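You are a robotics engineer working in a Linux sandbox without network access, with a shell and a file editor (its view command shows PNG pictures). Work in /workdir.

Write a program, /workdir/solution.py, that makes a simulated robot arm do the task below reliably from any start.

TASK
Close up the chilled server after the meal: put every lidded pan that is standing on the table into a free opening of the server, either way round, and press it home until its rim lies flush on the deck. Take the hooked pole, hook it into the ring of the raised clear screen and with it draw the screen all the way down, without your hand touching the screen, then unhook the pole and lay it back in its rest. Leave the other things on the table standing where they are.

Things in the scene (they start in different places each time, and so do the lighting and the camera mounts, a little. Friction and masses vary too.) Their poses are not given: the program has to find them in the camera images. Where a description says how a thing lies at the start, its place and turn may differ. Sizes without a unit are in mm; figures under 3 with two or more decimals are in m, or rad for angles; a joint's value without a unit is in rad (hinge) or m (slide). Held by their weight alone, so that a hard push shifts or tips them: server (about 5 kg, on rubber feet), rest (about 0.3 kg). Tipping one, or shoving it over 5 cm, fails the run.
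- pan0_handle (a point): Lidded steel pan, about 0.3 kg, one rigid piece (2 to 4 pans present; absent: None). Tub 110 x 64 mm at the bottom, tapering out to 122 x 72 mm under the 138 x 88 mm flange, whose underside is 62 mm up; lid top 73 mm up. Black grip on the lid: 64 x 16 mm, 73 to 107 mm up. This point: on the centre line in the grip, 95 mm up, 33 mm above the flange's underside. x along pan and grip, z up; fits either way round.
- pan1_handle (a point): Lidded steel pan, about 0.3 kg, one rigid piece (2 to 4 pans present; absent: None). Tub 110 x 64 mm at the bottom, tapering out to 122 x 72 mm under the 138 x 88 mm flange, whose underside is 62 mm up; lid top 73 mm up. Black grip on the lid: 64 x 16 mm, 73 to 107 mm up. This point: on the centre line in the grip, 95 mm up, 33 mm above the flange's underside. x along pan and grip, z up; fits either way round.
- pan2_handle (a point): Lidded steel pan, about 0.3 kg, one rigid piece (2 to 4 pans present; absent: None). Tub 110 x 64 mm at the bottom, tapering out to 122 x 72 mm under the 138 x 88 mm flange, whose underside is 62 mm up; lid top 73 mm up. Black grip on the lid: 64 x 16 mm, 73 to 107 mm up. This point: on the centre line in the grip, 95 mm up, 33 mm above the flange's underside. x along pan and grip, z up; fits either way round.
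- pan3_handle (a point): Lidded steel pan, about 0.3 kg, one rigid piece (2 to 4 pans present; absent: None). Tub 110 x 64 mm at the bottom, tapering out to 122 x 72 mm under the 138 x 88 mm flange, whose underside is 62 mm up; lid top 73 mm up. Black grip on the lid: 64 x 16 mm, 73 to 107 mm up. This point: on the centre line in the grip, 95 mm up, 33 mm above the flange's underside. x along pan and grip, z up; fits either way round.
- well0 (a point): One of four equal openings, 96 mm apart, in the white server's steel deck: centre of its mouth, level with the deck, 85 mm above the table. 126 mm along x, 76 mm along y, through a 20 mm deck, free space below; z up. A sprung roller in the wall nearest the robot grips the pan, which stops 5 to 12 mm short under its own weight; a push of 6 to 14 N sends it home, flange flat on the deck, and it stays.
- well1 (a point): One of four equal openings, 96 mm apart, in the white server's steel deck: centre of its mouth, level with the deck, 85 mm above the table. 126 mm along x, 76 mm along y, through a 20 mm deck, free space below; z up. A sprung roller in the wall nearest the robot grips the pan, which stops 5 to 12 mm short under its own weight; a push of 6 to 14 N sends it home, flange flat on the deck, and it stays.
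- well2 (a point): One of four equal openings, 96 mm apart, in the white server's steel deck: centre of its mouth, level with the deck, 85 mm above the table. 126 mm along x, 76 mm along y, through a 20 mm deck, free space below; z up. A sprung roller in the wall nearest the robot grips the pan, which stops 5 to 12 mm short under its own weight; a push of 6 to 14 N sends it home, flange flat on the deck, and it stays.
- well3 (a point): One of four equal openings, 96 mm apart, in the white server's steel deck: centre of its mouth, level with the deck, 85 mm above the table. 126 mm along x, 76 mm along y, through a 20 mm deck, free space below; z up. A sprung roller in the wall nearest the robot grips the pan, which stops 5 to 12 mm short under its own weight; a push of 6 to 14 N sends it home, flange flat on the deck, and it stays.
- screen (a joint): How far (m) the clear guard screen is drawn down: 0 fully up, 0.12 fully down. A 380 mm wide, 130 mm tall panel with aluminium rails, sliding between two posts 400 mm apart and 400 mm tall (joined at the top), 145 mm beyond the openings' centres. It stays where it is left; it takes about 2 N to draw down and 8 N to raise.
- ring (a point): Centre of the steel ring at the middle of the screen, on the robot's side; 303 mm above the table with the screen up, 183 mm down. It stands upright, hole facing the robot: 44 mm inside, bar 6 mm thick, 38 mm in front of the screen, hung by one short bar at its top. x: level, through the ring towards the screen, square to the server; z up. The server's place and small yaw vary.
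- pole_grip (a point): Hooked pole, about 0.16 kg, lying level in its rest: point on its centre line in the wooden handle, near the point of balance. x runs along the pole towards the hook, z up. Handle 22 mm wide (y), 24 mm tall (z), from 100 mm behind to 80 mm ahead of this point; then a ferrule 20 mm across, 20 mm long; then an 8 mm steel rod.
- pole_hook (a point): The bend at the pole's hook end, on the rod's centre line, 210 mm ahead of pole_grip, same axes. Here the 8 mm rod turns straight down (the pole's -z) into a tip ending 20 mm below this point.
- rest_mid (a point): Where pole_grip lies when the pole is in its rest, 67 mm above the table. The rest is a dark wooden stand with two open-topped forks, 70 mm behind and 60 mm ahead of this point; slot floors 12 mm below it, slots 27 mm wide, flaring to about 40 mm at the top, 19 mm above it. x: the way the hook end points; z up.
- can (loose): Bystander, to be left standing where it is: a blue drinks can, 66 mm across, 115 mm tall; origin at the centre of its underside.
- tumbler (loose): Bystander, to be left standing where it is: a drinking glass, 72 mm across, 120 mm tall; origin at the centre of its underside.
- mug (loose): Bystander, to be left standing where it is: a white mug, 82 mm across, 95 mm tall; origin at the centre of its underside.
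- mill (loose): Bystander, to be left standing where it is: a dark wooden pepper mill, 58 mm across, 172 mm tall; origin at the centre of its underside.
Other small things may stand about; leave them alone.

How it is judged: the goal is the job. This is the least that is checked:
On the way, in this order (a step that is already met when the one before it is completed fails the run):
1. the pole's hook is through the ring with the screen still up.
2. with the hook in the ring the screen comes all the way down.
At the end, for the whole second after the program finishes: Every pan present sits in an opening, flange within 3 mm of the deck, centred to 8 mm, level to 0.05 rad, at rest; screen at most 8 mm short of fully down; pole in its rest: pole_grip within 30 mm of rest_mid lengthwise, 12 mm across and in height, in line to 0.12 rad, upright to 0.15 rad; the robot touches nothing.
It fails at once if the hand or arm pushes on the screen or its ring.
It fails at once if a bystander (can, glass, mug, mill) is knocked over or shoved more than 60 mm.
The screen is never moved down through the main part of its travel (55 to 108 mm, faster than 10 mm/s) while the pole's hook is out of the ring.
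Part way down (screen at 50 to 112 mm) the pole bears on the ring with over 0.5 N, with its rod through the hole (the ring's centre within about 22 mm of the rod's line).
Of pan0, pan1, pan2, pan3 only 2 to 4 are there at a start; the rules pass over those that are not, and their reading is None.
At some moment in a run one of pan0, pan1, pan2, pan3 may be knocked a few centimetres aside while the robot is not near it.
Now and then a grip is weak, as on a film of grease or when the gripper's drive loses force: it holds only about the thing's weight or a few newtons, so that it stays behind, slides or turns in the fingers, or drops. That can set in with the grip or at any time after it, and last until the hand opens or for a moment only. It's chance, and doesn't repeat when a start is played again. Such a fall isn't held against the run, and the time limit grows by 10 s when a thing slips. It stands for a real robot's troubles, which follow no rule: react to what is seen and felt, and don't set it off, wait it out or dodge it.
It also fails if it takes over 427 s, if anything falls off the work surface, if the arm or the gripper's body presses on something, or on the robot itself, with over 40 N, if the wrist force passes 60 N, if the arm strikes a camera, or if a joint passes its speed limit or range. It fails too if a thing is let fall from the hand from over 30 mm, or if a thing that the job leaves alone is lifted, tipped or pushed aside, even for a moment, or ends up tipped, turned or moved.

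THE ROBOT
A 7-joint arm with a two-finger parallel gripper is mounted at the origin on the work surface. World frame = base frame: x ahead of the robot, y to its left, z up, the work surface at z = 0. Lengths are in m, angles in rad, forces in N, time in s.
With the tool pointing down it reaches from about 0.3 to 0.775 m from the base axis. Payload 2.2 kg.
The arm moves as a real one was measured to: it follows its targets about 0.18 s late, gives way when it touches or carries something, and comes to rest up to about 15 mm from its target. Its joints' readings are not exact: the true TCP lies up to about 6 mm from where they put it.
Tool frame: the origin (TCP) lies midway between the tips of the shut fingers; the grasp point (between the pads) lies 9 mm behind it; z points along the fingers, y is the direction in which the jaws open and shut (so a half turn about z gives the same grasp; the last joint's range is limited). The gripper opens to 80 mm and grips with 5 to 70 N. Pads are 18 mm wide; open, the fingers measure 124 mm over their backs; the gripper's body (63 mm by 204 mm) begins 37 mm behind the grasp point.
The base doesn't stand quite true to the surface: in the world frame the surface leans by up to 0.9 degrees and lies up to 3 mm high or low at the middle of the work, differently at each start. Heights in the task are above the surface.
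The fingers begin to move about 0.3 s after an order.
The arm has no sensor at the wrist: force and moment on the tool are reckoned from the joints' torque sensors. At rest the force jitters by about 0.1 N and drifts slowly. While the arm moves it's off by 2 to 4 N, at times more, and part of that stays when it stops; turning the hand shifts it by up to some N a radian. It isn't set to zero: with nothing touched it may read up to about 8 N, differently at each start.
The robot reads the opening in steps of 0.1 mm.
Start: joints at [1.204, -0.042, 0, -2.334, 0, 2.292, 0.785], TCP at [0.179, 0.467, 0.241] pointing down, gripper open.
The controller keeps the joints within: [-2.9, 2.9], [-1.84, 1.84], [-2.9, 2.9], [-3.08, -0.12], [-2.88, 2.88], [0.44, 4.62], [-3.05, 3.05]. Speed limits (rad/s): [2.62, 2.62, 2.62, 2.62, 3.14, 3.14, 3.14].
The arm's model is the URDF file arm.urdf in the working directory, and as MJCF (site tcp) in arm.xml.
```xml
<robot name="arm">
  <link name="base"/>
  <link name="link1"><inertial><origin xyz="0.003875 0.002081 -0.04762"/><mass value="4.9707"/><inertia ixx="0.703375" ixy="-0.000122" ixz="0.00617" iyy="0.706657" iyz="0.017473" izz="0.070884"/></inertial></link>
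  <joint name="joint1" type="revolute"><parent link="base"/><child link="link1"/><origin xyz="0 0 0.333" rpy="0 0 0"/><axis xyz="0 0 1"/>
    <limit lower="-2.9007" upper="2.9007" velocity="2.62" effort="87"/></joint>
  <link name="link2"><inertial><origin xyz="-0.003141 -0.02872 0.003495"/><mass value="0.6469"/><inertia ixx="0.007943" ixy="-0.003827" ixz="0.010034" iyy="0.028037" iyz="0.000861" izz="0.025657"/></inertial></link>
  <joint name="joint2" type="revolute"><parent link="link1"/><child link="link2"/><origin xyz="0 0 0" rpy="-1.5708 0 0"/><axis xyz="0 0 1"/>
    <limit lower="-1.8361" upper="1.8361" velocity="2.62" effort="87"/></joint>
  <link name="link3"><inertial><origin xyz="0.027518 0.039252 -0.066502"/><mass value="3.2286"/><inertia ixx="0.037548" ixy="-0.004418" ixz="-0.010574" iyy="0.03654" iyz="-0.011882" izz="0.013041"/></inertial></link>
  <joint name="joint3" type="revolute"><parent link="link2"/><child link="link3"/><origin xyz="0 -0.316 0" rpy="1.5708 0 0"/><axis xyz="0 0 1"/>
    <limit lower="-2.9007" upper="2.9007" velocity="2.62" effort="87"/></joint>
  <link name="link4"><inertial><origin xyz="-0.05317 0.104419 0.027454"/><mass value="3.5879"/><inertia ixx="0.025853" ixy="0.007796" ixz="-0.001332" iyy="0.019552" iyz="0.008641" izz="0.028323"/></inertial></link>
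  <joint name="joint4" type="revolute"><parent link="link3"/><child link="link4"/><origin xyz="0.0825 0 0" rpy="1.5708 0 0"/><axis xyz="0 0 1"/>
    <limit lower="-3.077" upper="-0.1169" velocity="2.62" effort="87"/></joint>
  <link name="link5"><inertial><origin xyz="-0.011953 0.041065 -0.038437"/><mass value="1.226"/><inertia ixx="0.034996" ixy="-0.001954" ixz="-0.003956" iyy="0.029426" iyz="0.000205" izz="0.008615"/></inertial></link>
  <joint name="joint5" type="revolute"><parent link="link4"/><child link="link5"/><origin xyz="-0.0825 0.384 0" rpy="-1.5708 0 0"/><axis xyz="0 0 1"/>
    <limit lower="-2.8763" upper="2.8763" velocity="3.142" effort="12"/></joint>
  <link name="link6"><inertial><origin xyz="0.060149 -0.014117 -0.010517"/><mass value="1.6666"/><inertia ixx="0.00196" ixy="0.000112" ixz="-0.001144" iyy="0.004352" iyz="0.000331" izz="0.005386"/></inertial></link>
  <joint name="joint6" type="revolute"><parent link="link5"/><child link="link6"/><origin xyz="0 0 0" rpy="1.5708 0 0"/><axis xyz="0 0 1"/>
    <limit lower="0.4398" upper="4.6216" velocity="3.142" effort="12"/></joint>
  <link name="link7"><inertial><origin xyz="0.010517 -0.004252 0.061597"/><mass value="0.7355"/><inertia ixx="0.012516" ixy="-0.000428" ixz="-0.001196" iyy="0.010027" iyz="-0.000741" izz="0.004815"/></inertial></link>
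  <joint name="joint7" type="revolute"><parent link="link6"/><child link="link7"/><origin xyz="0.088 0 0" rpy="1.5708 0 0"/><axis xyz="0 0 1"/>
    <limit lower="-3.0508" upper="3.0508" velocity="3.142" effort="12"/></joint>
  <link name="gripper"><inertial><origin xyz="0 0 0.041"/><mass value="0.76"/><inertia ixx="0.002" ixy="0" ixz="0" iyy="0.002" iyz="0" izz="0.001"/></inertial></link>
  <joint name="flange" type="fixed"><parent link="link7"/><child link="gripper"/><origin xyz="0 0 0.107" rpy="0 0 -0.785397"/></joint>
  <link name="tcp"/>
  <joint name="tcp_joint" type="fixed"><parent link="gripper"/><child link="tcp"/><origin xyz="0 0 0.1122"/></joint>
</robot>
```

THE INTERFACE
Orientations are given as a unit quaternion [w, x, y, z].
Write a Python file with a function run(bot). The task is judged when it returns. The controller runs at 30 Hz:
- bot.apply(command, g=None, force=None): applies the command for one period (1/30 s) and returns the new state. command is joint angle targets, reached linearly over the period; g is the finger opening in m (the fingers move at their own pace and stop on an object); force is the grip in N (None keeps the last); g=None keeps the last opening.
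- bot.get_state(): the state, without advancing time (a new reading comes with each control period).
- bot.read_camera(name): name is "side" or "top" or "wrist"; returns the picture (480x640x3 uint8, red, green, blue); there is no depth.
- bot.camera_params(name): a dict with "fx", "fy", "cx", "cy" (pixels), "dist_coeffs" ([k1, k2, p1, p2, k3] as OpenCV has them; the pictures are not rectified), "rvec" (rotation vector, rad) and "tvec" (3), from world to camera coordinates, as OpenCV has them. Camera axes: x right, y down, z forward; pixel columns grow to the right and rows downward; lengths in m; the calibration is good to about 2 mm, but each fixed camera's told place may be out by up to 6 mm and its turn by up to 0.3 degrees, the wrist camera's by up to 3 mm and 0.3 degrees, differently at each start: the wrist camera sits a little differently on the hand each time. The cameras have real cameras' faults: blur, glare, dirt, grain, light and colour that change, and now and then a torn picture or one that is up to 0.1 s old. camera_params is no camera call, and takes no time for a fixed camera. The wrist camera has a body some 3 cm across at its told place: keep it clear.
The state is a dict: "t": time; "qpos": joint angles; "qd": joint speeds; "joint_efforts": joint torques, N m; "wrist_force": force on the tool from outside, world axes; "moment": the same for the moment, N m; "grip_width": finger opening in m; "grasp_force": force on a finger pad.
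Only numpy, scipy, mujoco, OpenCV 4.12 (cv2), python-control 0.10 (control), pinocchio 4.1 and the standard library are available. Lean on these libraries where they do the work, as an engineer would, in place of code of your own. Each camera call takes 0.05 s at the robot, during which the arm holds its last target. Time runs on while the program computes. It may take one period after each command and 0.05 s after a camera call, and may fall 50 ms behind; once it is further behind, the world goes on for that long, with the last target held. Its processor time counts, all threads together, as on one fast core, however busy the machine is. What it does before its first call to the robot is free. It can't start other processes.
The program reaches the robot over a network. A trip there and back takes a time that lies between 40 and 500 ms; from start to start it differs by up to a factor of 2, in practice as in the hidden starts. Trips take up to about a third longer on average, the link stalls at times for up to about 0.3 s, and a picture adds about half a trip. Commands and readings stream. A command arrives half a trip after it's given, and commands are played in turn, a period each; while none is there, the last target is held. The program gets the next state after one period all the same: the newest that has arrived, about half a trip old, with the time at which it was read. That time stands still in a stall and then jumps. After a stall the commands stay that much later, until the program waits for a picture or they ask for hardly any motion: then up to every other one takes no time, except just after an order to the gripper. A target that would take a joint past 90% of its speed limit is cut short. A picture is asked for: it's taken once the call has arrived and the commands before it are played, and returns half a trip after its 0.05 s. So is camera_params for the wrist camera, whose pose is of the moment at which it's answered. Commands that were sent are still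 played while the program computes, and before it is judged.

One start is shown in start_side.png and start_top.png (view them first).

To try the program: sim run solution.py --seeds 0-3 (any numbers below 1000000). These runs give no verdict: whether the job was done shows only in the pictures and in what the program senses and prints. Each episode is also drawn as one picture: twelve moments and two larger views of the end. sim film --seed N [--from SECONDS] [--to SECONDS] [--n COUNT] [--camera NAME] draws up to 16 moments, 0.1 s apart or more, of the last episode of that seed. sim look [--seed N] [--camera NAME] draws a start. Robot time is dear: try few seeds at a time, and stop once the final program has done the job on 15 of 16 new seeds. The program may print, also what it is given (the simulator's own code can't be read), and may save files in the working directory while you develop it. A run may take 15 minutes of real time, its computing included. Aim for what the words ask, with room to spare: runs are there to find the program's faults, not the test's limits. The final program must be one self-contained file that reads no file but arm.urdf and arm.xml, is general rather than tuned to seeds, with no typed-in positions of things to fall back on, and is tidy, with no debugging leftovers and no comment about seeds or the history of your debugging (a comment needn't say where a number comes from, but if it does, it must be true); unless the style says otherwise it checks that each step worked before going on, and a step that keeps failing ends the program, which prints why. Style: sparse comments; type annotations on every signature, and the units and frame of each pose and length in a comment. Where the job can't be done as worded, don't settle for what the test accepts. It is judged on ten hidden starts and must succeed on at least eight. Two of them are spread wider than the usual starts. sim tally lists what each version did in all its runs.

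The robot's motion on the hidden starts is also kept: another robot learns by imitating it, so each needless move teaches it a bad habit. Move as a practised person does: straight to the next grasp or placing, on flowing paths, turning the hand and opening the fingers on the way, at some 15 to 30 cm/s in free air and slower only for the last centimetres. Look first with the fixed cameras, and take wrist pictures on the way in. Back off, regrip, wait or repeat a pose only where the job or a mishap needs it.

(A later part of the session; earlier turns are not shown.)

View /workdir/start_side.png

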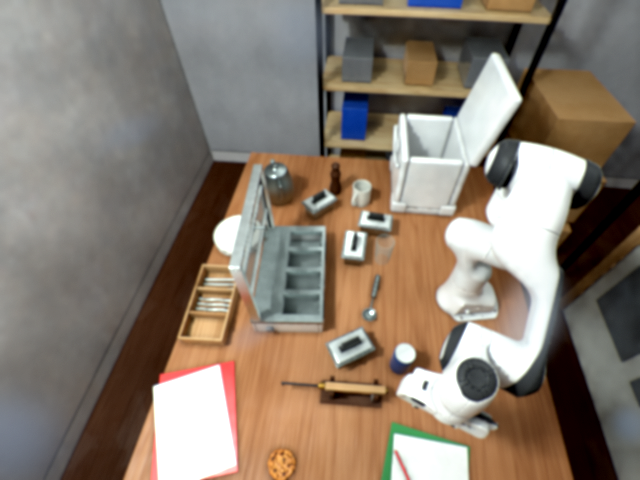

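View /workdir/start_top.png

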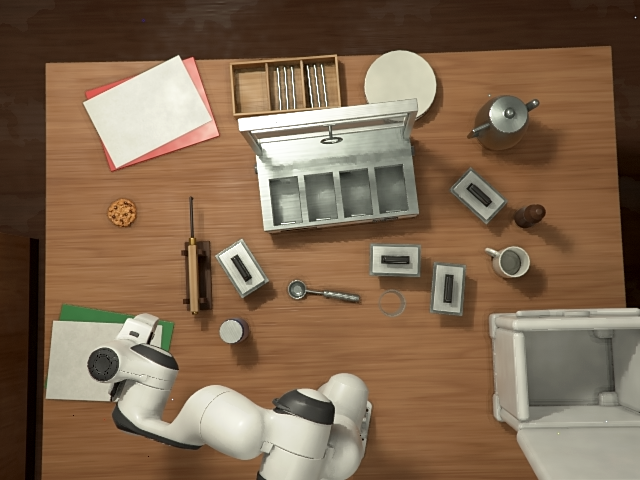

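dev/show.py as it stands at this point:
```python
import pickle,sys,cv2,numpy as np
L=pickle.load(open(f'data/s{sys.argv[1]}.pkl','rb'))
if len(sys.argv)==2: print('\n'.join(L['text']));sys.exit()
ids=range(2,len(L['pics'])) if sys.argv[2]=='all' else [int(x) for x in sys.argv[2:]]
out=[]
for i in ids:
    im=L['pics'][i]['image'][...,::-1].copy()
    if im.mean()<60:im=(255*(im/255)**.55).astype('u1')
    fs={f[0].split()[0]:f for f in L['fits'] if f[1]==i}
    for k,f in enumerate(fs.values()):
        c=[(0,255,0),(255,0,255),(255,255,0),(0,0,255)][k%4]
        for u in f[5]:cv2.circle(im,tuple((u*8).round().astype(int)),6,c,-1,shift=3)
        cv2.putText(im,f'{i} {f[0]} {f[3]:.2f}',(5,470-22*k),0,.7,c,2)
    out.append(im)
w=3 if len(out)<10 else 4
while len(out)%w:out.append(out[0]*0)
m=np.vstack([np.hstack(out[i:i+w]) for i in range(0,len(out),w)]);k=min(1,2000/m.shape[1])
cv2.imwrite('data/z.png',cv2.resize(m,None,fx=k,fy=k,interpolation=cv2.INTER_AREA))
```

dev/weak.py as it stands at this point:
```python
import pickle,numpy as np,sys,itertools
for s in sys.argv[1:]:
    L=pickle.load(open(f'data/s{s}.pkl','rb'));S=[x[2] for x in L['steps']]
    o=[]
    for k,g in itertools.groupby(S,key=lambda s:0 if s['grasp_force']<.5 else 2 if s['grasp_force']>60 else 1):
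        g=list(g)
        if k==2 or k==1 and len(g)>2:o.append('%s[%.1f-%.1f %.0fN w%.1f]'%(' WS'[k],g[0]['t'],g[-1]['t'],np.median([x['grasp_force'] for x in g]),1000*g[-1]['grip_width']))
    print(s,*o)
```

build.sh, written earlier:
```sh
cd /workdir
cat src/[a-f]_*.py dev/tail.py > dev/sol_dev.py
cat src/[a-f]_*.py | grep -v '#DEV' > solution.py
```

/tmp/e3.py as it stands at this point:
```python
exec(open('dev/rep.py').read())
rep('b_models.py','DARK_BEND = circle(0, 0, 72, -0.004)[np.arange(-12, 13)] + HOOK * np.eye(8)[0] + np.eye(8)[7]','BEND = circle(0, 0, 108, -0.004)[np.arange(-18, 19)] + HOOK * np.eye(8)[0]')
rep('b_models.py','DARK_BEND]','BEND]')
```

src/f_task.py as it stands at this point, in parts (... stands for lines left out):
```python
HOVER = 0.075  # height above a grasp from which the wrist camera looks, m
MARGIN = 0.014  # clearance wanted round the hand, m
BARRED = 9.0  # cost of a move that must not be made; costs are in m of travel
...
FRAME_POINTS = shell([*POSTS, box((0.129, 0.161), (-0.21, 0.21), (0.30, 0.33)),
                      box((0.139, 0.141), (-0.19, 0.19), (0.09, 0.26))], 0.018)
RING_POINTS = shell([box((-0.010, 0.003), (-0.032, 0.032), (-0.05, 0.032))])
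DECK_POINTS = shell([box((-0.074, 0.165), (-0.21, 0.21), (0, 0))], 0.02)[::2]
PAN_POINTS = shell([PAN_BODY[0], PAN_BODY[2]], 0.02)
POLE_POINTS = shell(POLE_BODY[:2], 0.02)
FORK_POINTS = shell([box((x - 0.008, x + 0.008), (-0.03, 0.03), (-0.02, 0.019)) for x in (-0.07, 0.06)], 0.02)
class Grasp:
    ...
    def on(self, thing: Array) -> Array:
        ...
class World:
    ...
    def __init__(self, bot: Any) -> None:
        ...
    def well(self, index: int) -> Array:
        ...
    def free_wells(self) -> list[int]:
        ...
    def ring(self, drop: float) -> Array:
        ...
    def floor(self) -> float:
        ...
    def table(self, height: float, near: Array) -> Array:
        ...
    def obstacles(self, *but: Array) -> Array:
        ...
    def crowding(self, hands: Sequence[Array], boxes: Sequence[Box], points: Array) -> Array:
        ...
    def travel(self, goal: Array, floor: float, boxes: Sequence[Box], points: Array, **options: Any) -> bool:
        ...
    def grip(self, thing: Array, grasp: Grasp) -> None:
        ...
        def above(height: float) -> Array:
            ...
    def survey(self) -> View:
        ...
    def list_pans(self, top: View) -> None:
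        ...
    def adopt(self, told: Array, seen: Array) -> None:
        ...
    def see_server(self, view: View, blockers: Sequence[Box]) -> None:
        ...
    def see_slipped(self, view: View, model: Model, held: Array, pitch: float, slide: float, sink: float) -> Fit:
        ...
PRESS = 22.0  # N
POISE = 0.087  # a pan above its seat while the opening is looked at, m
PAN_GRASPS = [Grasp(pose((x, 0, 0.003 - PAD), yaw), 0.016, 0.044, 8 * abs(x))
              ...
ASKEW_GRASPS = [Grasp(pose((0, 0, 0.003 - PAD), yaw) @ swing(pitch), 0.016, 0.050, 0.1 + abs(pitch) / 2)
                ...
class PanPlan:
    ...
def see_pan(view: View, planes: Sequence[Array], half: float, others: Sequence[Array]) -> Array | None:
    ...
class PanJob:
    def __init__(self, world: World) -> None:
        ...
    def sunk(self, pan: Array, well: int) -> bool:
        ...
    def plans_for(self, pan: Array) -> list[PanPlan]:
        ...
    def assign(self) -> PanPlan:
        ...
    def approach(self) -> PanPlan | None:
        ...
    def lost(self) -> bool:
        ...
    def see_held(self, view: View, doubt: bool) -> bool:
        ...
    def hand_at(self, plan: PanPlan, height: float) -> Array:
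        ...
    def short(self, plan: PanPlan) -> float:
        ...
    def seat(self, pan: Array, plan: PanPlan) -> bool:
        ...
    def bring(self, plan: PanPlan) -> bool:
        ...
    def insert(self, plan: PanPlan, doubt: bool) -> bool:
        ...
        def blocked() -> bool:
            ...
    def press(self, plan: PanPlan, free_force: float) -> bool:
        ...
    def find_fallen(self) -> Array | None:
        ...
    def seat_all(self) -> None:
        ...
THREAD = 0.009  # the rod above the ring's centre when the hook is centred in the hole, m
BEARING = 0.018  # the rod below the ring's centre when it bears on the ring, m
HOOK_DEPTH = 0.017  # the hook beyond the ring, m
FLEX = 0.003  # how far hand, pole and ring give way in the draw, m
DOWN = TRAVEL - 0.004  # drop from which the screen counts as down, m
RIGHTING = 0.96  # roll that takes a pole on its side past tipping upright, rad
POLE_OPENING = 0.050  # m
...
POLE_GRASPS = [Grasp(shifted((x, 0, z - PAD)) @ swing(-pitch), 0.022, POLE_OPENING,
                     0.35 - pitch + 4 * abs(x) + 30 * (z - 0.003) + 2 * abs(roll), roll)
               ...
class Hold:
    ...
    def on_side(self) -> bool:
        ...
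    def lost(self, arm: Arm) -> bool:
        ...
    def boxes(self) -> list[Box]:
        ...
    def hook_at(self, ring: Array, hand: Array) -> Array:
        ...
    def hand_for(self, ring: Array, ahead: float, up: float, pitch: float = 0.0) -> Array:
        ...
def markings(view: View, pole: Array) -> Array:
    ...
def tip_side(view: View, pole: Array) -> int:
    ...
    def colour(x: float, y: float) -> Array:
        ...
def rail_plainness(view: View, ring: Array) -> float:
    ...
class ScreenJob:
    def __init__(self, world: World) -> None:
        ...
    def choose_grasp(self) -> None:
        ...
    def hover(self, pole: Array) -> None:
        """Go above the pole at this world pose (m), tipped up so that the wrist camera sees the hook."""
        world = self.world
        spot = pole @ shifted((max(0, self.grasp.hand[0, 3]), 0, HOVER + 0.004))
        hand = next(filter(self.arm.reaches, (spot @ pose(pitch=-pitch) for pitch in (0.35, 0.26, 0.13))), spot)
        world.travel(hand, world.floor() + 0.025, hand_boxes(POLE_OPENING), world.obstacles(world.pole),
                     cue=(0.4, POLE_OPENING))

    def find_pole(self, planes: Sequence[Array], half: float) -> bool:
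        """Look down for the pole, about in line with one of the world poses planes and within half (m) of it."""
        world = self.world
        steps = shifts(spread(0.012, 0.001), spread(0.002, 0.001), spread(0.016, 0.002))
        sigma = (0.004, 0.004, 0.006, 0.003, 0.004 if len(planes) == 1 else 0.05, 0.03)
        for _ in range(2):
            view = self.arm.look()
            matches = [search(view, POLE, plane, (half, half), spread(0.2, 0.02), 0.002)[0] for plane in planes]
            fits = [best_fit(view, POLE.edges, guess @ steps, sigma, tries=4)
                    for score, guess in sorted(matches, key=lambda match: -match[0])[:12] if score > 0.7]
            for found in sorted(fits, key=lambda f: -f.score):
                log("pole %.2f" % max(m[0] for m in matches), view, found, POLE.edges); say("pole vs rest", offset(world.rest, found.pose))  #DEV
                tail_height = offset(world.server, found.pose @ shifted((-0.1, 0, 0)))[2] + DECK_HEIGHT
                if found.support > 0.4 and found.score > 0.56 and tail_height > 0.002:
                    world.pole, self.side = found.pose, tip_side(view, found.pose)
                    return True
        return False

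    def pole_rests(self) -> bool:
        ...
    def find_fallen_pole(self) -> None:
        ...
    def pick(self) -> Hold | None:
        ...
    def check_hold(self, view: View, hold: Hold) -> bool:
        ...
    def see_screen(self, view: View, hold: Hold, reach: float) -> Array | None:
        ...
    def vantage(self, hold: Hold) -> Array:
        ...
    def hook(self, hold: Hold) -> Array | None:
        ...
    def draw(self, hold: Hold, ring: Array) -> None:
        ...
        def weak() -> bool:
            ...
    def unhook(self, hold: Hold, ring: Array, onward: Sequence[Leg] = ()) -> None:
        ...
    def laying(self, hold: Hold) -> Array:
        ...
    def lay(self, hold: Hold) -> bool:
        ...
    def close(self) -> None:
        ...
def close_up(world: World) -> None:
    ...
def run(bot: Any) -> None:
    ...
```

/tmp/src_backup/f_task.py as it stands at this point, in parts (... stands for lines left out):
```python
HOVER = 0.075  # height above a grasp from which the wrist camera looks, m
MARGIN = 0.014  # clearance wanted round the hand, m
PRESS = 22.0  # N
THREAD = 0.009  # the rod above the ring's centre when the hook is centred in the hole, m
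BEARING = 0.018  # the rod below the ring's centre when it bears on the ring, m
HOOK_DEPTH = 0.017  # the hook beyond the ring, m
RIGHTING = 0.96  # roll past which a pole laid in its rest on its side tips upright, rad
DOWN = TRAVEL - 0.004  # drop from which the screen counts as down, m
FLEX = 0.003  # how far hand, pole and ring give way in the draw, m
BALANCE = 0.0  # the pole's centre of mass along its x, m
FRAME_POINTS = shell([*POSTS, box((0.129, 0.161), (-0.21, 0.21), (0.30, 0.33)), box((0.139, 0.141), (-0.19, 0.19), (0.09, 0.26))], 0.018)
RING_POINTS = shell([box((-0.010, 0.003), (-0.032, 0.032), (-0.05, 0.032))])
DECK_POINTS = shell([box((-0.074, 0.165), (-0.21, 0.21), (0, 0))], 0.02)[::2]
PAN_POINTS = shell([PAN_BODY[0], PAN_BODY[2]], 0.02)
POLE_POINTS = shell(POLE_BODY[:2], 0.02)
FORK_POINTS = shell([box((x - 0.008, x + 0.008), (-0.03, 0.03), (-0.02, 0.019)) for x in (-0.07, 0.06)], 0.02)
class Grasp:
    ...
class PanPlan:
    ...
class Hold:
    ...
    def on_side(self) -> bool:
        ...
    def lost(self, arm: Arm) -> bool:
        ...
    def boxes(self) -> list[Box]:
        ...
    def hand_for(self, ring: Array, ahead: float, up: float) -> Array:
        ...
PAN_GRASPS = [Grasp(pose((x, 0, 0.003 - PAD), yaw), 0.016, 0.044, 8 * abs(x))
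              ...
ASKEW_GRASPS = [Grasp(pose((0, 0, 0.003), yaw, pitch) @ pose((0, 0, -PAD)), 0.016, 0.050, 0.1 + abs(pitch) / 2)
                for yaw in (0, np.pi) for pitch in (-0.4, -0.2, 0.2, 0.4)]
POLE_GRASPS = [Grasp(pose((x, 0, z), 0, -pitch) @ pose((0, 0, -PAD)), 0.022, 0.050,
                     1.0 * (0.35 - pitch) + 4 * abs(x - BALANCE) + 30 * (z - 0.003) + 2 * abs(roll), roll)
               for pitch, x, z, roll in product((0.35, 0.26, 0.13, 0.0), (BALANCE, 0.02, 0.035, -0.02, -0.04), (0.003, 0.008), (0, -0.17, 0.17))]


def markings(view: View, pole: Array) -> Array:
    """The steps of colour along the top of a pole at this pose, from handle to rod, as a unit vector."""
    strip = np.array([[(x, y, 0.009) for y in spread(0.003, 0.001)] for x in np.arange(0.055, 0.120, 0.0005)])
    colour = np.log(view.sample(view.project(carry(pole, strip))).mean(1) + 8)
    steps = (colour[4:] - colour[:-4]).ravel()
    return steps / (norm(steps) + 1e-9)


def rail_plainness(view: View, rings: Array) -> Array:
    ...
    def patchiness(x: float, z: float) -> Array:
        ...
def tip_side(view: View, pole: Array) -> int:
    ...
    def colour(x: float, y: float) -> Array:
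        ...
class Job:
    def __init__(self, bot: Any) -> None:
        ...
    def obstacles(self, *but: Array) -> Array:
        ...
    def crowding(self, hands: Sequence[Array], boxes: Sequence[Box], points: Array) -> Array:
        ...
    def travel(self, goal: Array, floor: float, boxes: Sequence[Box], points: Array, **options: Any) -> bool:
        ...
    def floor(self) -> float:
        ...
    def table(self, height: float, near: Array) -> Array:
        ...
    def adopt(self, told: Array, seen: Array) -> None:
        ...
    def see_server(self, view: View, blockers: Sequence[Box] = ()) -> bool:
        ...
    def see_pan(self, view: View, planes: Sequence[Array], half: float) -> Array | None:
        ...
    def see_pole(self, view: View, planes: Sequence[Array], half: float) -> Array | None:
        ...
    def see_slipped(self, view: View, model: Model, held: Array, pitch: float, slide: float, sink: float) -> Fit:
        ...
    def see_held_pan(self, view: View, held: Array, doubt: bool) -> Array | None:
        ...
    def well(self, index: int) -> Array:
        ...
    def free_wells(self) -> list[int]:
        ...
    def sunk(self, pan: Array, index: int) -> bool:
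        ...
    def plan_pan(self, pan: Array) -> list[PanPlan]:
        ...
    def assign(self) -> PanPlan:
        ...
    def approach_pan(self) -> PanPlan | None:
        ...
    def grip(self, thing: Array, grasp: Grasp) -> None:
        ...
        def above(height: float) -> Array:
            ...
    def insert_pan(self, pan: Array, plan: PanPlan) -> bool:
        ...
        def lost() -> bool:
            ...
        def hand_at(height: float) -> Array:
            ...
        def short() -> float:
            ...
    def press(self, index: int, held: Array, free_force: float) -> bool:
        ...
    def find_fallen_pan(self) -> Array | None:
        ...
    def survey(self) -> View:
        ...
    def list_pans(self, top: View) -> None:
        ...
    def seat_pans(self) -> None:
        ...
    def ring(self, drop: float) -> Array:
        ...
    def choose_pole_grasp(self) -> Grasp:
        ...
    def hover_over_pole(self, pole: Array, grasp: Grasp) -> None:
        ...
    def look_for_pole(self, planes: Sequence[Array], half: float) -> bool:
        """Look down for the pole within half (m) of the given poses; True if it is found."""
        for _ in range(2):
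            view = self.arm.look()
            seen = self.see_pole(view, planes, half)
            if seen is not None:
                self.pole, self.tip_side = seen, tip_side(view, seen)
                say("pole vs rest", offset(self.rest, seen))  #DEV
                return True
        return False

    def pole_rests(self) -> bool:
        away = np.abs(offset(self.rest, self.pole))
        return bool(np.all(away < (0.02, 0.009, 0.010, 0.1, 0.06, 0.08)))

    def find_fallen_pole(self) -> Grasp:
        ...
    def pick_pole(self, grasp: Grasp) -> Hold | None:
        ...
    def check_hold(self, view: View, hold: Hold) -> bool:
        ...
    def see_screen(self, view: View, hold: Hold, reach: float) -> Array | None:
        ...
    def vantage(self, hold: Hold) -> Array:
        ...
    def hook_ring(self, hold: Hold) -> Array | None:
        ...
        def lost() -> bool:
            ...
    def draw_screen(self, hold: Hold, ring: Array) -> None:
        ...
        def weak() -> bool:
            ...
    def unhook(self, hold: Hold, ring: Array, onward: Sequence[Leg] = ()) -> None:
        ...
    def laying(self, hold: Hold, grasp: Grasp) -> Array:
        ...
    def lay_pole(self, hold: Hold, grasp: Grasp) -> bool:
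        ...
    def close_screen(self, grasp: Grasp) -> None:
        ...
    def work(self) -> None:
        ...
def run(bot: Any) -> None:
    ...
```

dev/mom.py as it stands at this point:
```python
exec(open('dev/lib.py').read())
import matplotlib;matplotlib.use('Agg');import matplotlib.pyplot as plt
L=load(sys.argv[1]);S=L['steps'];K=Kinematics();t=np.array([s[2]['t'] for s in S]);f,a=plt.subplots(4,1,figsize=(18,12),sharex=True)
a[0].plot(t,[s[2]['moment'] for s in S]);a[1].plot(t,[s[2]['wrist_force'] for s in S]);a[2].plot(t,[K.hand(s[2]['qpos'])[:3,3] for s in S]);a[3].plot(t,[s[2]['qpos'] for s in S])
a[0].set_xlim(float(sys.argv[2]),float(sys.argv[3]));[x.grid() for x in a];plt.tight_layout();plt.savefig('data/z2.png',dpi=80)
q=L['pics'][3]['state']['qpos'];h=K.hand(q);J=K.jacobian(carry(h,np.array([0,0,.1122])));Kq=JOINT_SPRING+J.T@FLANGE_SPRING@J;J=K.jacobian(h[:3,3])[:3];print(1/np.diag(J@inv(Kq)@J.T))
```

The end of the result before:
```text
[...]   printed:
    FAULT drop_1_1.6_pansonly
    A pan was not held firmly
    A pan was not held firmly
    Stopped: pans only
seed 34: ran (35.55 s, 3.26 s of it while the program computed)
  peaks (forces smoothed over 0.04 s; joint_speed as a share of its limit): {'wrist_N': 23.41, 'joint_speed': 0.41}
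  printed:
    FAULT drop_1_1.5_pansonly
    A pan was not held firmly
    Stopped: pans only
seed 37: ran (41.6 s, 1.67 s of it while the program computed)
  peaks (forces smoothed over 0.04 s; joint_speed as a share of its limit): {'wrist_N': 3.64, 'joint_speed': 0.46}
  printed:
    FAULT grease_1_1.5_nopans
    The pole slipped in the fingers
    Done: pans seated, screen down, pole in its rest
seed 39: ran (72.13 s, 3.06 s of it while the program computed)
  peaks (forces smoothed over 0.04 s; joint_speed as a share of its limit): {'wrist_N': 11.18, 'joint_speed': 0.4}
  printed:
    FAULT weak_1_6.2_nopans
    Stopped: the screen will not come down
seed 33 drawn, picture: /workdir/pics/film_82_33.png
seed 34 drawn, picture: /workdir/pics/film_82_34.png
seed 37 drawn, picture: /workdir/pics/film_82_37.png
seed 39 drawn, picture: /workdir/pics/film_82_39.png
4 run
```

```bash
cd /workdir && python dev/show.py 39 | cut -c1-150 | head -40; python dev/weak.py 39 37 33; python dev/show.py 37 | cut -c1-150 | grep -E "slip|screen|touch|FAULT|vs"; for s in 33 34; do python dev/show.py $s | cut -c1-150 | grep -E "FAULT|plan|short|lost| pan "; done; for s in 71 109; do python dev/show.py $s | cut -c1-150 | grep -E "plan|short|grasp|screen|vs"; done; python dev/show.py 39 all
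```

View /workdir/data/z.png

```text
  1.23 pole grasp [ 0.0031  0.     -0.0055  0.     -0.35    0.    ] 0 0.0
  4.08 pole 1.17 pic 3 sup 0.72 n 165 sc 0.59 [0.4913 0.3204 0.0697] [0.3532 0.0001 0.    ]
  4.08 pole vs rest [0.0267 0.0045 0.0027 0.     0.0001 0.0232]
  6.17 grasp err [-0.0001 -0.0003  0.0011 -0.0013 -0.0001  0.0001] w 0.021658
  6.21 gripped pic 4 sup 0.38 n 53 sc 0.45 [0.4921 0.3191 0.0697] [ 0.3564  0.0001 -0.0011]
  9.15 hold pic 5 sup 0.47 n 66 sc 0.32 [0.4246 0.0153 0.3208] [-0.0515 -0.2237 -0.0012]
  9.15 change [-0.0001 -0.0004 -0.     -0.0001  0.0027 -0.0025] slide 0.0005
  9.28 server pic 5 sup 0.83 n 272 sc 0.80 [0.5752 0.0132 0.0949] [-0.0231 -0.016  -0.0002]
  9.28 screen 0.0135 pic 5 sup 0.67 n 106 sc 0.60 [0.6789 0.0109 0.3011] [-0.023  -0.016  -0.0005]
 11.10 hold pic 6 sup 0.48 n 74 sc 0.34 [0.4857 0.0164 0.306 ] [-0.0226 -0.0146 -0.0024]
 11.10 change [-0.     -0.      0.     -0.      0.0002 -0.0009] slide 0.0000
 11.10 hook vs ring [ 0.0168  0.0011  0.0077 -0.0019  0.0015  0.0005]
 12.06 FAULT now
 13.53 hold pic 7 sup 0.45 n 66 sc 0.37 [0.4878 0.0161 0.1818] [-0.0186 -0.012   0.0025]
 13.53 change [-0.     -0.0002  0.      0.0001 -0.0007  0.0032] slide -0.0005
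 13.53 drop by touch 0.10954682476415371
 13.53 server pic 7 sup 0.86 n 259 sc 0.88 [0.5752 0.0154 0.0928] [-0.0183 -0.0191  0.0068]
 17.41 hold pic 8 sup 0.45 n 64 sc 0.42 [0.4915 0.3197 0.1204] [0.3502 0.0006 0.0032]
 17.41 change [-0.      0.0001  0.      0.     -0.0007  0.0007] slide -0.0005
 20.67 pole 1.04 pic 9 sup 0.80 n 197 sc 0.78 [0.47   0.31   0.0816] [ 0.351  -0.0006  0.    ]
 20.67 pole vs rest [-0.0236 -0.0024  0.012  -0.     -0.0007 -0.0023]
 22.65 grasp err [ 0.0003  0.0005  0.0001  0.0002 -0.0004  0.0003] w 0.02142
 22.70 gripped pic 10 sup 0.56 n 81 sc 0.66 [0.4687 0.3095 0.0814] [ 0.3481 -0.0006 -0.    ]
 24.62 hold pic 11 sup 0.60 n 90 sc 0.65 [0.4913 0.3207 0.1196] [ 0.3522  0.0042 -0.0022]
 24.62 change [ 0.0001  0.0001 -0.     -0.0001  0.0037 -0.0012] slide 0.0000
 27.93 pole 1.16 pic 12 sup 0.75 n 194 sc 0.77 [0.494  0.3211 0.0823] [ 0.3575 -0.0007 -0.    ]
 27.93 pole vs rest [ 0.0027 -0.0003  0.0127 -0.     -0.0008  0.0043]
 29.79 grasp err [ 0.     -0.0001  0.0001 -0.0013  0.0013 -0.    ] w 0.02142
 29.81 gripped pic 13 sup 0.54 n 79 sc 0.64 [0.4934 0.3201 0.0821] [ 0.3562 -0.0007 -0.0013]
 31.82 hold pic 14 sup 0.62 n 93 sc 0.65 [0.4913 0.3203 0.1189] [ 0.3544  0.0046 -0.0036]
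 31.82 change [ 0.0001  0.0002 -0.     -0.0001  0.0029 -0.0012] slide 0.0000
 35.12 pole 1.15 pic 15 sup 0.74 n 188 sc 0.77 [0.4941 0.3211 0.0822] [ 0.3568 -0.0008 -0.    ]
 35.12 pole vs rest [ 0.0029 -0.0004  0.0125 -0.     -0.0009  0.0036]
 36.99 grasp err [-0.0003 -0.0001 -0.     -0.001   0.0018 -0.0006] w 0.02142
 37.05 gripped pic 16 sup 0.55 n 81 sc 0.63 [0.4936 0.3202 0.082 ] [ 0.3537 -0.0007 -0.0009]
 38.98 hold pic 17 sup 0.60 n 91 sc 0.66 [0.4914 0.3202 0.1191] [ 0.3538  0.0043 -0.0029]
 38.98 change [ 0.0001  0.0001 -0.     -0.0001  0.0028 -0.0008] slide 0.0000
 42.10 pole 1.15 pic 18 sup 0.75 n 194 sc 0.77 [0.4941 0.321  0.0822] [ 0.3573 -0.0008 -0.    ]
 42.10 pole vs rest [ 0.0028 -0.0004  0.0125 -0.     -0.0009  0.0041]
 44.05 grasp err [-0.0003 -0.0001 -0.0001 -0.0015  0.0018 -0.0001] w 0.02142
39 S[6.2-12.3 70N w21.7] W[12.3-19.0 5N w22.0] S[19.0-19.3 70N w21.7] S[22.7-26.3 70N w21.4] S[29.8-33.5 70N w21.4] S[37.1-40.6 70N w21.4] S[44.1-47.7 61N w21.7] S[51.3-54.8 70N w21.4] S[58.4-61.9 70N w21.4] S[65.6-69.1 70N w21.4]
37 W[6.0-21.1 5N w22.0] S[21.1-21.4 70N w21.5] S[25.2-38.7 70N w21.5]
33 S[5.9-6.1 70N w15.6] W[6.1-7.9 18N w15.8] S[8.3-12.6 70N w15.6] S[19.6-25.5 70N w15.6] S[30.8-37.0 70N w15.6] S[41.8-47.7 70N w15.6]
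  3.94 pole vs rest [ 0.0028  0.0023 -0.003   0.     -0.0001  0.0236]
  7.12 FAULT now
  9.19 screen 0.0071 pic 5 sup 0.63 n 100 sc 0.57 [ 0.689  -0.0292  0.2996] [ 0.0566 -0.0066 -0.0255]
 11.03 hook vs ring [ 0.0176  0.001   0.008  -0.0015  0.0031  0.    ]
 14.65 slipped pic 7 sup 0.65 n 85 sc 0.69 [ 0.5008 -0.0407  0.1907] [ 0.0675 -0.4409 -0.0268]
 14.65 slip [ 0.0032  0.0005 -0.0035 -0.001  -0.4343 -0.0008]
 14.65 drop by touch 0.04375646454739826
 23.12 pole vs rest [-0.0014  0.0008  0.0001 -0.     -0.0002 -0.006 ]
 28.20 screen 0.0343 pic 11 sup 0.61 n 84 sc 0.64 [ 0.6882 -0.0283  0.2726] [ 0.0566 -0.0104 -0.0281]
 30.11 hook vs ring [ 0.0173  0.0016  0.0089 -0.0018  0.      0.002 ]
 33.23 drop by touch 0.12257270685066568
 33.23 screen 0.1208 pic 13 sup 0.82 n 113 sc 0.77 [ 0.6886 -0.0305  0.1858] [ 0.0517 -0.014  -0.0275]
 40.20 pole vs rest [ 0.0018 -0.0012 -0.0002 -0.     -0.0002 -0.0031]
  1.48 plan 0.177 [ 0.     0.    -0.006  0.     0.     0.   ] 3 0
  4.06 pan 0.99 pic 2 sup 0.85 n 226 sc 1.28 [0.3786 0.2073 0.0944] [-0.2749  0.0014 -0.0004]
  7.28 FAULT now
  7.86 pan lost at [0.3795 0.2081 0.1037] w 0.015827
 11.91 pan 0.67 pic 3 sup 0.55 n 71 sc 0.82 [0.3818 0.2035 0.1721] [-0.2164  0.4712  0.2059]
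 12.03 plan 0.052 [ 0.     0.    -0.006  0.     0.     0.   ] 3 0
 15.17 pan lost at [0.3818 0.2035 0.1721] w 0.000476
 17.18 pan 1.02 pic 4 sup 0.85 n 234 sc 1.24 [0.3375 0.2029 0.0932] [-0.331   0.0032 -0.0002]
 17.27 plan 0.080 [ 0.     0.    -0.006  0.     0.     0.   ] 3 0
 24.89 short [ 0.0003 -0.0007  0.0014] 0.003457763698522633 F 28.5
 25.30 plan 0.322 [-0.012   0.     -0.006   6.2832  0.      0.    ] 1 0
 28.75 pan 1.06 pic 7 sup 0.87 n 238 sc 1.31 [ 0.3951 -0.2146  0.0953] [-0.8213  0.0002 -0.0007]
 36.40 short [-0.0007  0.0007  0.0014] 0.004676452195230924 F 27.5
 36.80 plan 0.193 [ 0.     0.    -0.006  0.     0.     0.   ] 0 0
 39.88 pan 1.11 pic 10 sup 0.86 n 235 sc 1.32 [ 0.6312 -0.2497  0.0944] [-0.822   0.0022 -0.0056]
 47.34 short [ 0.0009 -0.0001  0.0015] 0.006916221947976628 F 27.8
  1.61 plan 0.198 [ 0.      0.     -0.006   3.1416  0.      0.    ] 3 3.141592653589793
  4.54 pan 1.04 pic 2 sup 0.78 n 211 sc 1.24 [0.4363 0.1462 0.0958] [-1.4707 -0.0022  0.0028]
  7.60 FAULT now
  9.82 pan lost at [0.5384 0.2022 0.2436] w 0.000476
 13.73 pan 0.94 pic 3 sup 0.69 n 171 sc 1.08 [0.523  0.2061 0.1793] [-2.493   0.0061  0.0053]
 13.78 plan 0.106 [ 0.      0.     -0.006   3.1416  0.      0.    ] 3 3.141592653589793
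 21.27 short [-0.0011 -0.0006 -0.0001] 0.003298526796683697 F 25.7
 21.63 plan 0.305 [ 0.     0.    -0.006  0.     0.     0.   ] 0 0
 25.55 pan 0.91 pic 6 sup 0.78 n 207 sc 1.21 [ 0.395  -0.3937  0.097 ] [ 1.0435  0.0002 -0.0013]
 33.53 short [-0.0011  0.0006 -0.0015] 0.004177580365333295 F 26.9
  1.58 plan 0.341 [-0.012   0.     -0.006   6.2832  0.      0.    ] 1 0
 13.93 short [0.0009 0.0023 0.0006] 0.002136907692546211 F 29.3
 14.32 plan 0.308 [ 0.     0.    -0.006  0.     0.     0.   ] 0 0
 25.18 short [-0.0005  0.0006  0.0019] 0.006121403447371264 F 29.4
 25.60 pole grasp [ 0.0212  0.     -0.0059  0.     -0.13    0.    ] 0 0.3
 29.73 pole vs rest [-0.0001  0.0119 -0.0079 -0.0118 -0.0097  0.0503]
 32.01 grasp err [ 0.0002 -0.0021  0.0013 -0.0034  0.0007 -0.0069] w 0.021539000000000003
 35.24 screen 0.0038 pic 11 sup 0.57 n 82 sc 0.60 [0.5904 0.0575 0.3022] [ 0.0445 -0.0124 -0.0147]
 37.28 hook vs ring [ 0.0171 -0.0001  0.0077 -0.0014  0.0052  0.0007]
 42.89 screen 0.1176 pic 14 sup 0.73 n 121 sc 0.66 [0.5902 0.0595 0.1885] [ 0.0438 -0.0164 -0.0198]
 49.50 pole vs rest [-0.0011 -0.0007 -0.0007 -0.      0.     -0.0039]
  1.63 plan 0.286 [-0.012   0.     -0.006   6.2832  0.      0.    ] 1 0
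 13.67 short [0.0003 0.0017 0.001 ] 0.0033403416198302467 F 27.8
 14.09 plan 0.532 [ 0.      0.     -0.006   1.5708  0.      0.    ] 0 0
 23.87 short [0.0003 0.0008 0.0007] 0.005472044410355044 F 28.3
 24.25 pole grasp [ 0.0231  0.     -0.0055  0.     -0.35    0.    ] 0 0.08
 28.49 pole vs rest [-0.0004  0.0048 -0.0085 -0.019  -0.0064  0.0288]
 30.73 grasp err [-0.0015 -0.0013 -0.0012 -0.0022  0.0057 -0.0016] w 0.021539000000000003
 33.83 screen 0.0143 pic 11 sup 0.57 n 86 sc 0.54 [ 0.6252 -0.0368  0.2995] [-0.0213 -0.0127 -0.0227]
 35.74 hook vs ring [ 0.0173 -0.0002  0.0075 -0.0019  0.0034  0.0009]
 38.89 screen 0.1199 pic 13 sup 0.75 n 122 sc 0.64 [ 0.6259 -0.0358  0.1934] [-0.0193 -0.0185 -0.0216]
 46.28 pole vs rest [ 0.0012 -0.0004 -0.0008  0.      0.     -0.0058]
```

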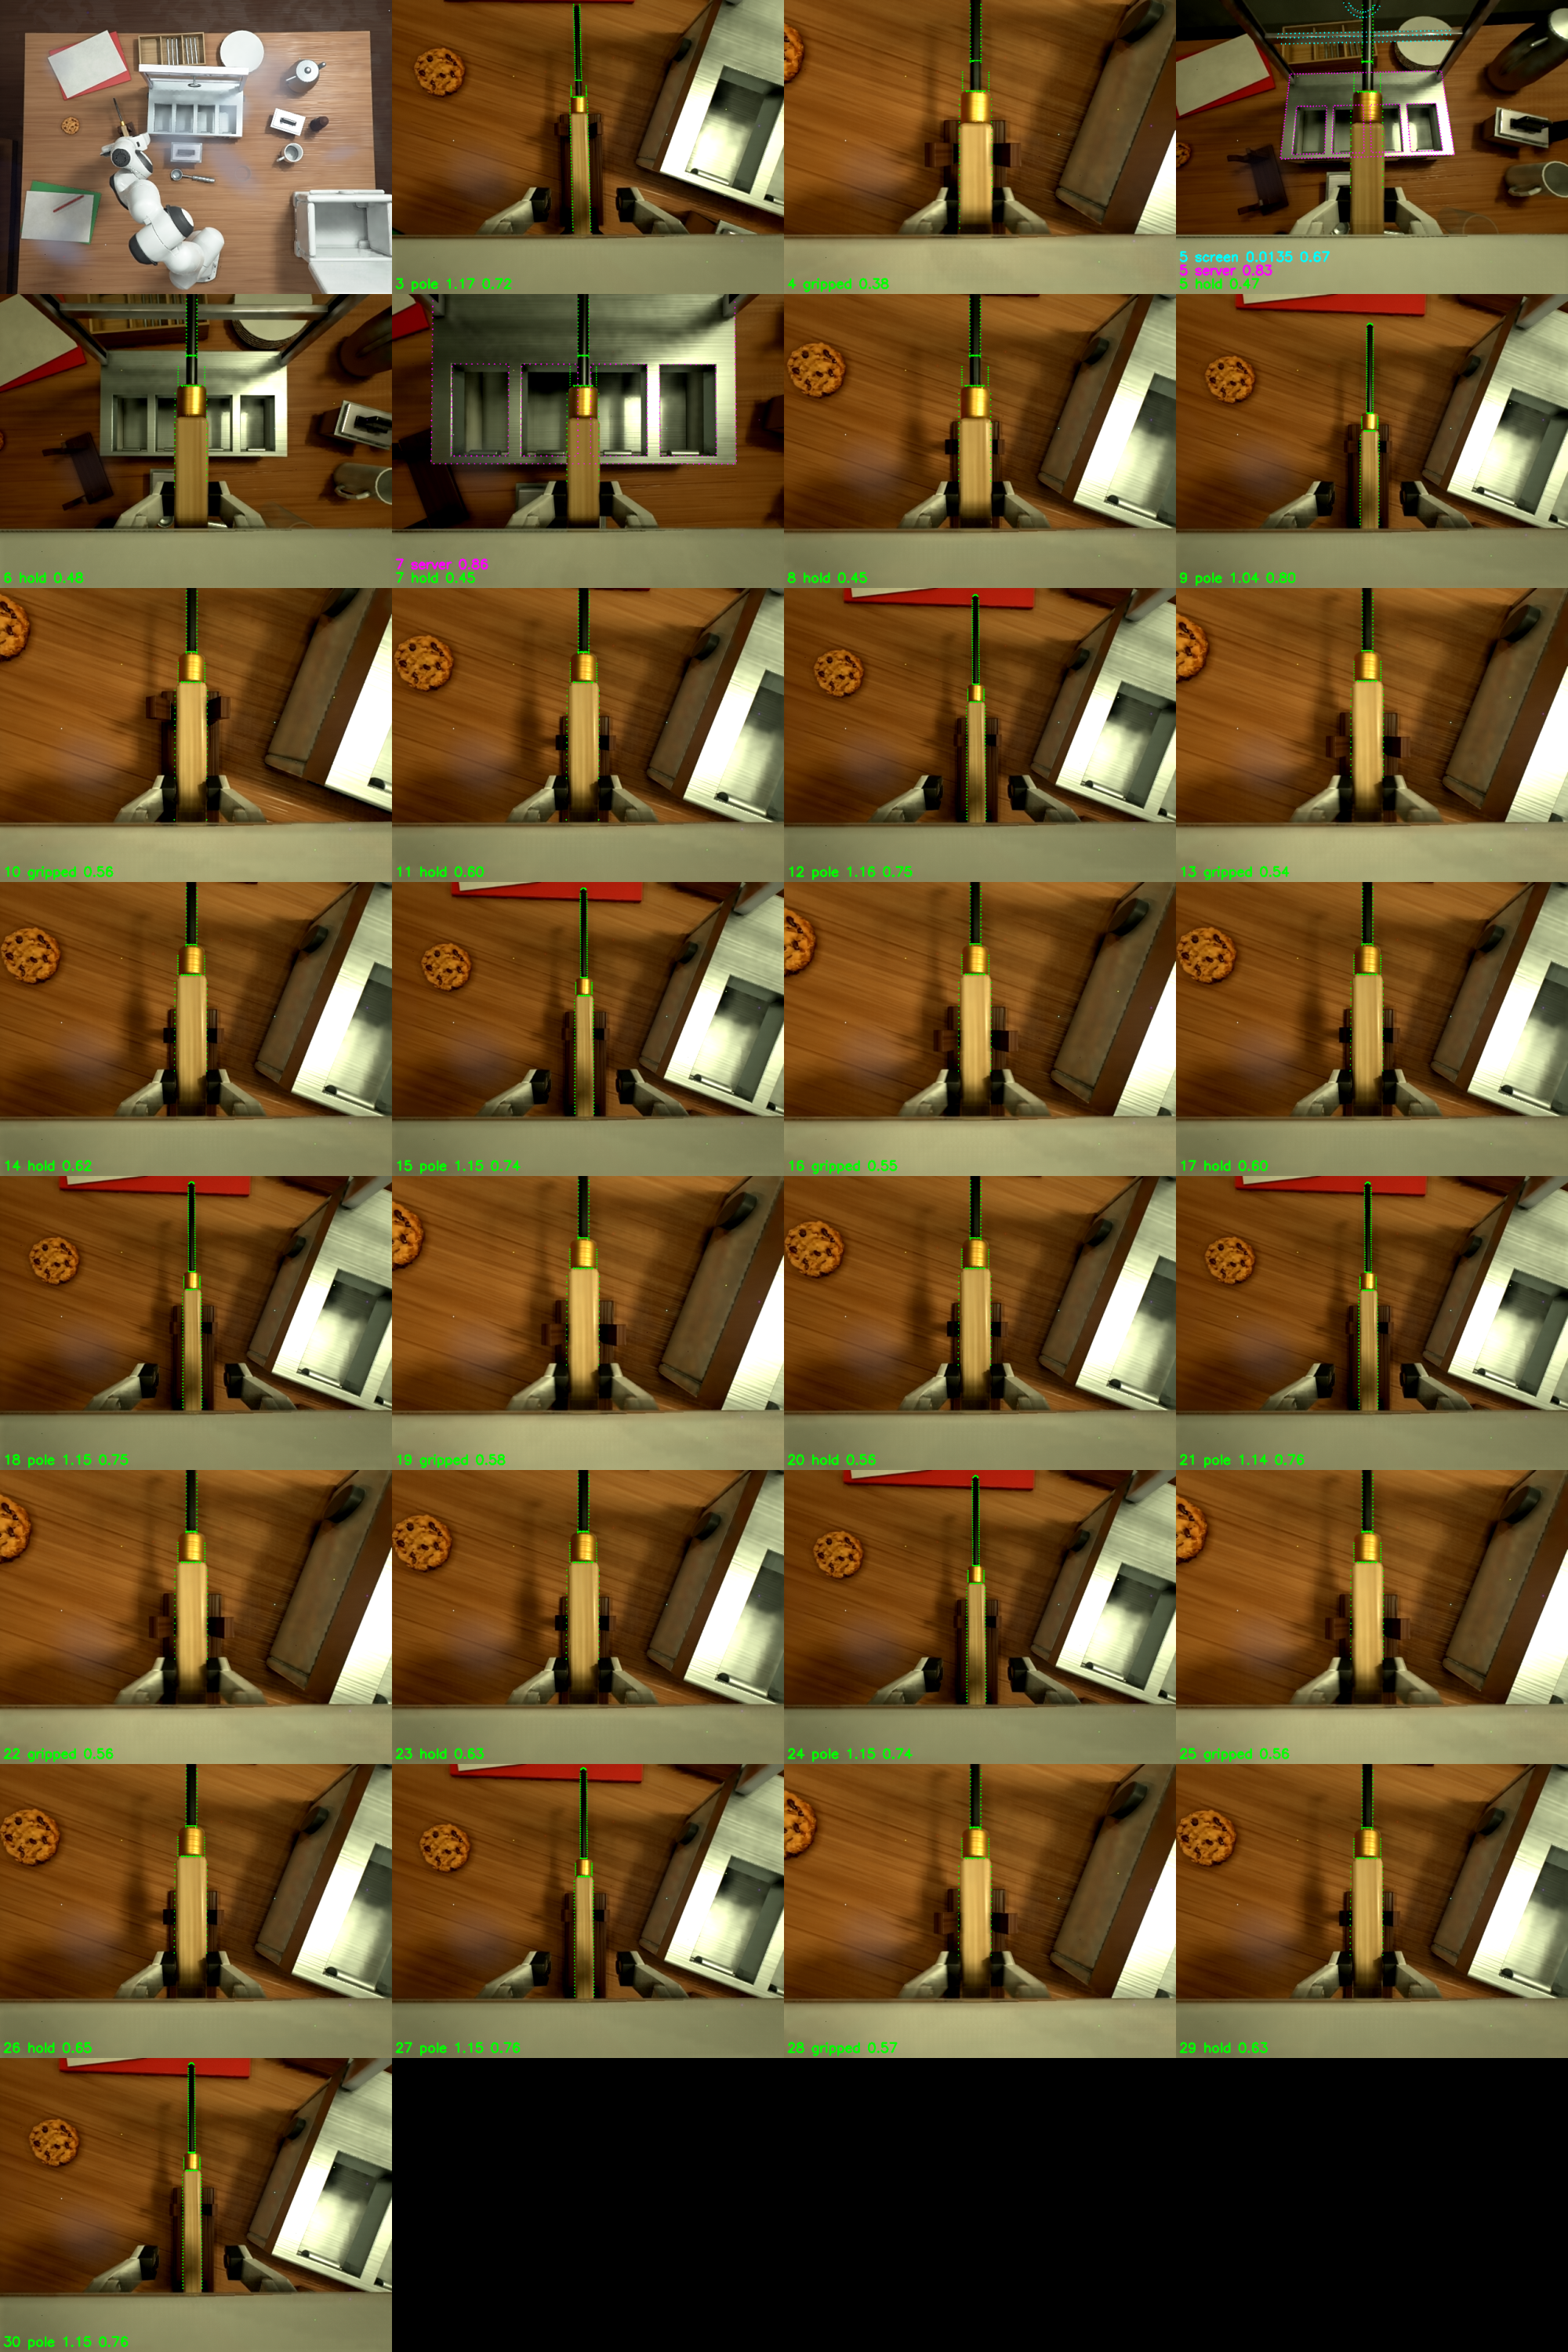

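```bash
cd /workdir && cat > /tmp/e14.py <<'E'
exec(open('dev/rep.py').read())
between('f_task.py','''        steps = shifts(spread(0.012, 0.001)''','''            for found in sorted(fits''','''        for _ in range(2):
            view = self.arm.look()
            matches = [search(view, POLE, plane, (half, half), spread(0.2, 0.02), 0.002)[0] for plane in planes]
            fits = [fit_pole(view, guess, 0.004 if len(planes) == 1 else 0.05)
                    for score, guess in sorted(matches, key=lambda match: -match[0])[:12] if score > 0.7]
''')
rep('f_task.py','''def markings(''','''def fit_pole(view: View, guess: Array, pitch: float) -> Fit:
    """Fit the pole from a world pose (m) that may be well off lengthwise and in height, and by pitch (rad)."""
    for ahead, up in ((0.04, 0.006), (0.012, 0.02)):
        steps = shifts(spread(ahead, 0.001), spread(0.002, 0.001), spread(up, 0.002))
        found = best_fit(view, POLE.edges, guess @ steps, (0.004, 0.004, 0.006, 0.003, pitch, 0.03), tries=4)
        guess = found.pose
    return found


def markings(''')
rep('f_task.py','max(0, self.grasp.hand[0, 3])','max(0.012, self.grasp.hand[0, 3])')
rep('f_task.py','(0.02, 0.009, 0.010, 0.1','(0.02, 0.009, 0.012, 0.1')
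E
python /tmp/e14.py; sh build.sh; cat > dev/pz2.py <<'E'
exec(open('dev/lib.py').read())
rng=np.random.default_rng(0);n=0;bad=0
for s in sys.argv[1:]:
    L=load(s);ps=[f for f in L['fits'] if f[0].split()[0]=='pole' and f[3]>.6];o=[]
    for f in (ps[0],ps[-1]):
        v=view_of(L['pics'][f[1]]);t=time.process_time();ref=fit_pole(v,search(v,POLE,f[2],(.04,.04),spread(.2,.02),.002)[0][1],.004);t=time.process_time()-t;e=[]
        for dz in(-.016,-.008,.008,.016):
            g=search(v,POLE,f[2]@pose((*rng.uniform(-.015,.015,2),dz),rng.uniform(-.05,.05)),(.04,.04),spread(.2,.02),.002)[0][1]
            r=fit_pole(v,g,.004);e.append(norm(offset(ref.pose,r.pose)[:3])*1000)
        o.append('ref %s sc %.2f err %s'%(np.round(offset(f[2],ref.pose)[:3]*1000),ref.score,np.round(e)))
    print(s,*o,'%.2f'%t,sep=' | ')
E
python dev/pz2.py 39 19 20 22 23 24 25 27 32 35 37 52 54 71 109; python dev/show.py 33 3 4
```

View /workdir/data/z.png

```text
39 | ref [-24.  -0.  12.] sc 0.77 err [20.  0.  0.  0.] | ref [ 0. -0. -0.] sc 0.77 err [0. 0. 0. 0.] | 0.20
19 | ref [-1. -0.  1.] sc 0.81 err [0. 0. 0. 0.] | ref [-1.  0.  0.] sc 0.80 err [0. 0. 0. 0.] | 0.18
20 | ref [-1. -0.  1.] sc 0.79 err [0. 0. 0. 0.] | ref [-1.  0.  0.] sc 0.80 err [0. 0. 0. 1.] | 0.19
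22 | ref [-1. -0.  5.] sc 0.69 err [0. 0. 0. 0.] | ref [-1. -0.  1.] sc 0.72 err [0. 0. 0. 0.] | 0.18
23 | ref [ 1.  0. -2.] sc 0.70 err [1. 0. 0. 0.] | ref [ 1.  0. -2.] sc 0.70 err [0. 0. 0. 0.] | 0.17
24 | ref [-2. -2. 11.] sc 0.75 err [0. 0. 0. 0.] | ref [-1. -0.  5.] sc 0.76 err [42.  0.  0.  0.] | 0.19
25 | ref [-1. -0.  0.] sc 0.69 err [1. 0. 0. 0.] | ref [ 1. -0. -2.] sc 0.68 err [1. 0. 0. 0.] | 0.18
27 | ref [-1. -0.  1.] sc 0.73 err [0. 0. 0. 0.] | ref [-0.  0.  0.] sc 0.72 err [0. 0. 0. 0.] | 0.19
32 | ref [ 0. -0. -0.] sc 0.79 err [0. 0. 0. 0.] | ref [ 1.  0. -1.] sc 0.78 err [0. 0. 0. 0.] | 0.20
35 | ref [-0. -0.  0.] sc 0.79 err [0. 0. 0. 0.] | ref [-0. -0.  0.] sc 0.78 err [1. 0. 0. 0.] | 0.19
37 | ref [ 0. -0. -0.] sc 0.78 err [0. 0. 0. 0.] | ref [-0.  0.  0.] sc 0.78 err [0. 0. 0. 0.] | 0.19
52 | ref [-0.  0. -0.] sc 0.81 err [0. 0. 0. 0.] | ref [-0.  0.  0.] sc 0.79 err [0. 0. 0. 0.] | 0.21
54 | ref [ 0. -0. -0.] sc 0.79 err [0. 0. 0. 0.] | ref [ 0.  0. -0.] sc 0.81 err [0. 0. 0. 0.] | 0.17
71 | ref [ 0.  0. -0.] sc 0.77 err [0. 0. 0. 0.] | ref [ 0.  0. -0.] sc 0.75 err [0. 0. 0. 0.] | 0.17
109 | ref [ 0.  0. -0.] sc 0.81 err [0. 0. 0. 0.] | ref [ 0.  0. -0.] sc 0.81 err [1. 0. 0. 0.] | 0.19
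```

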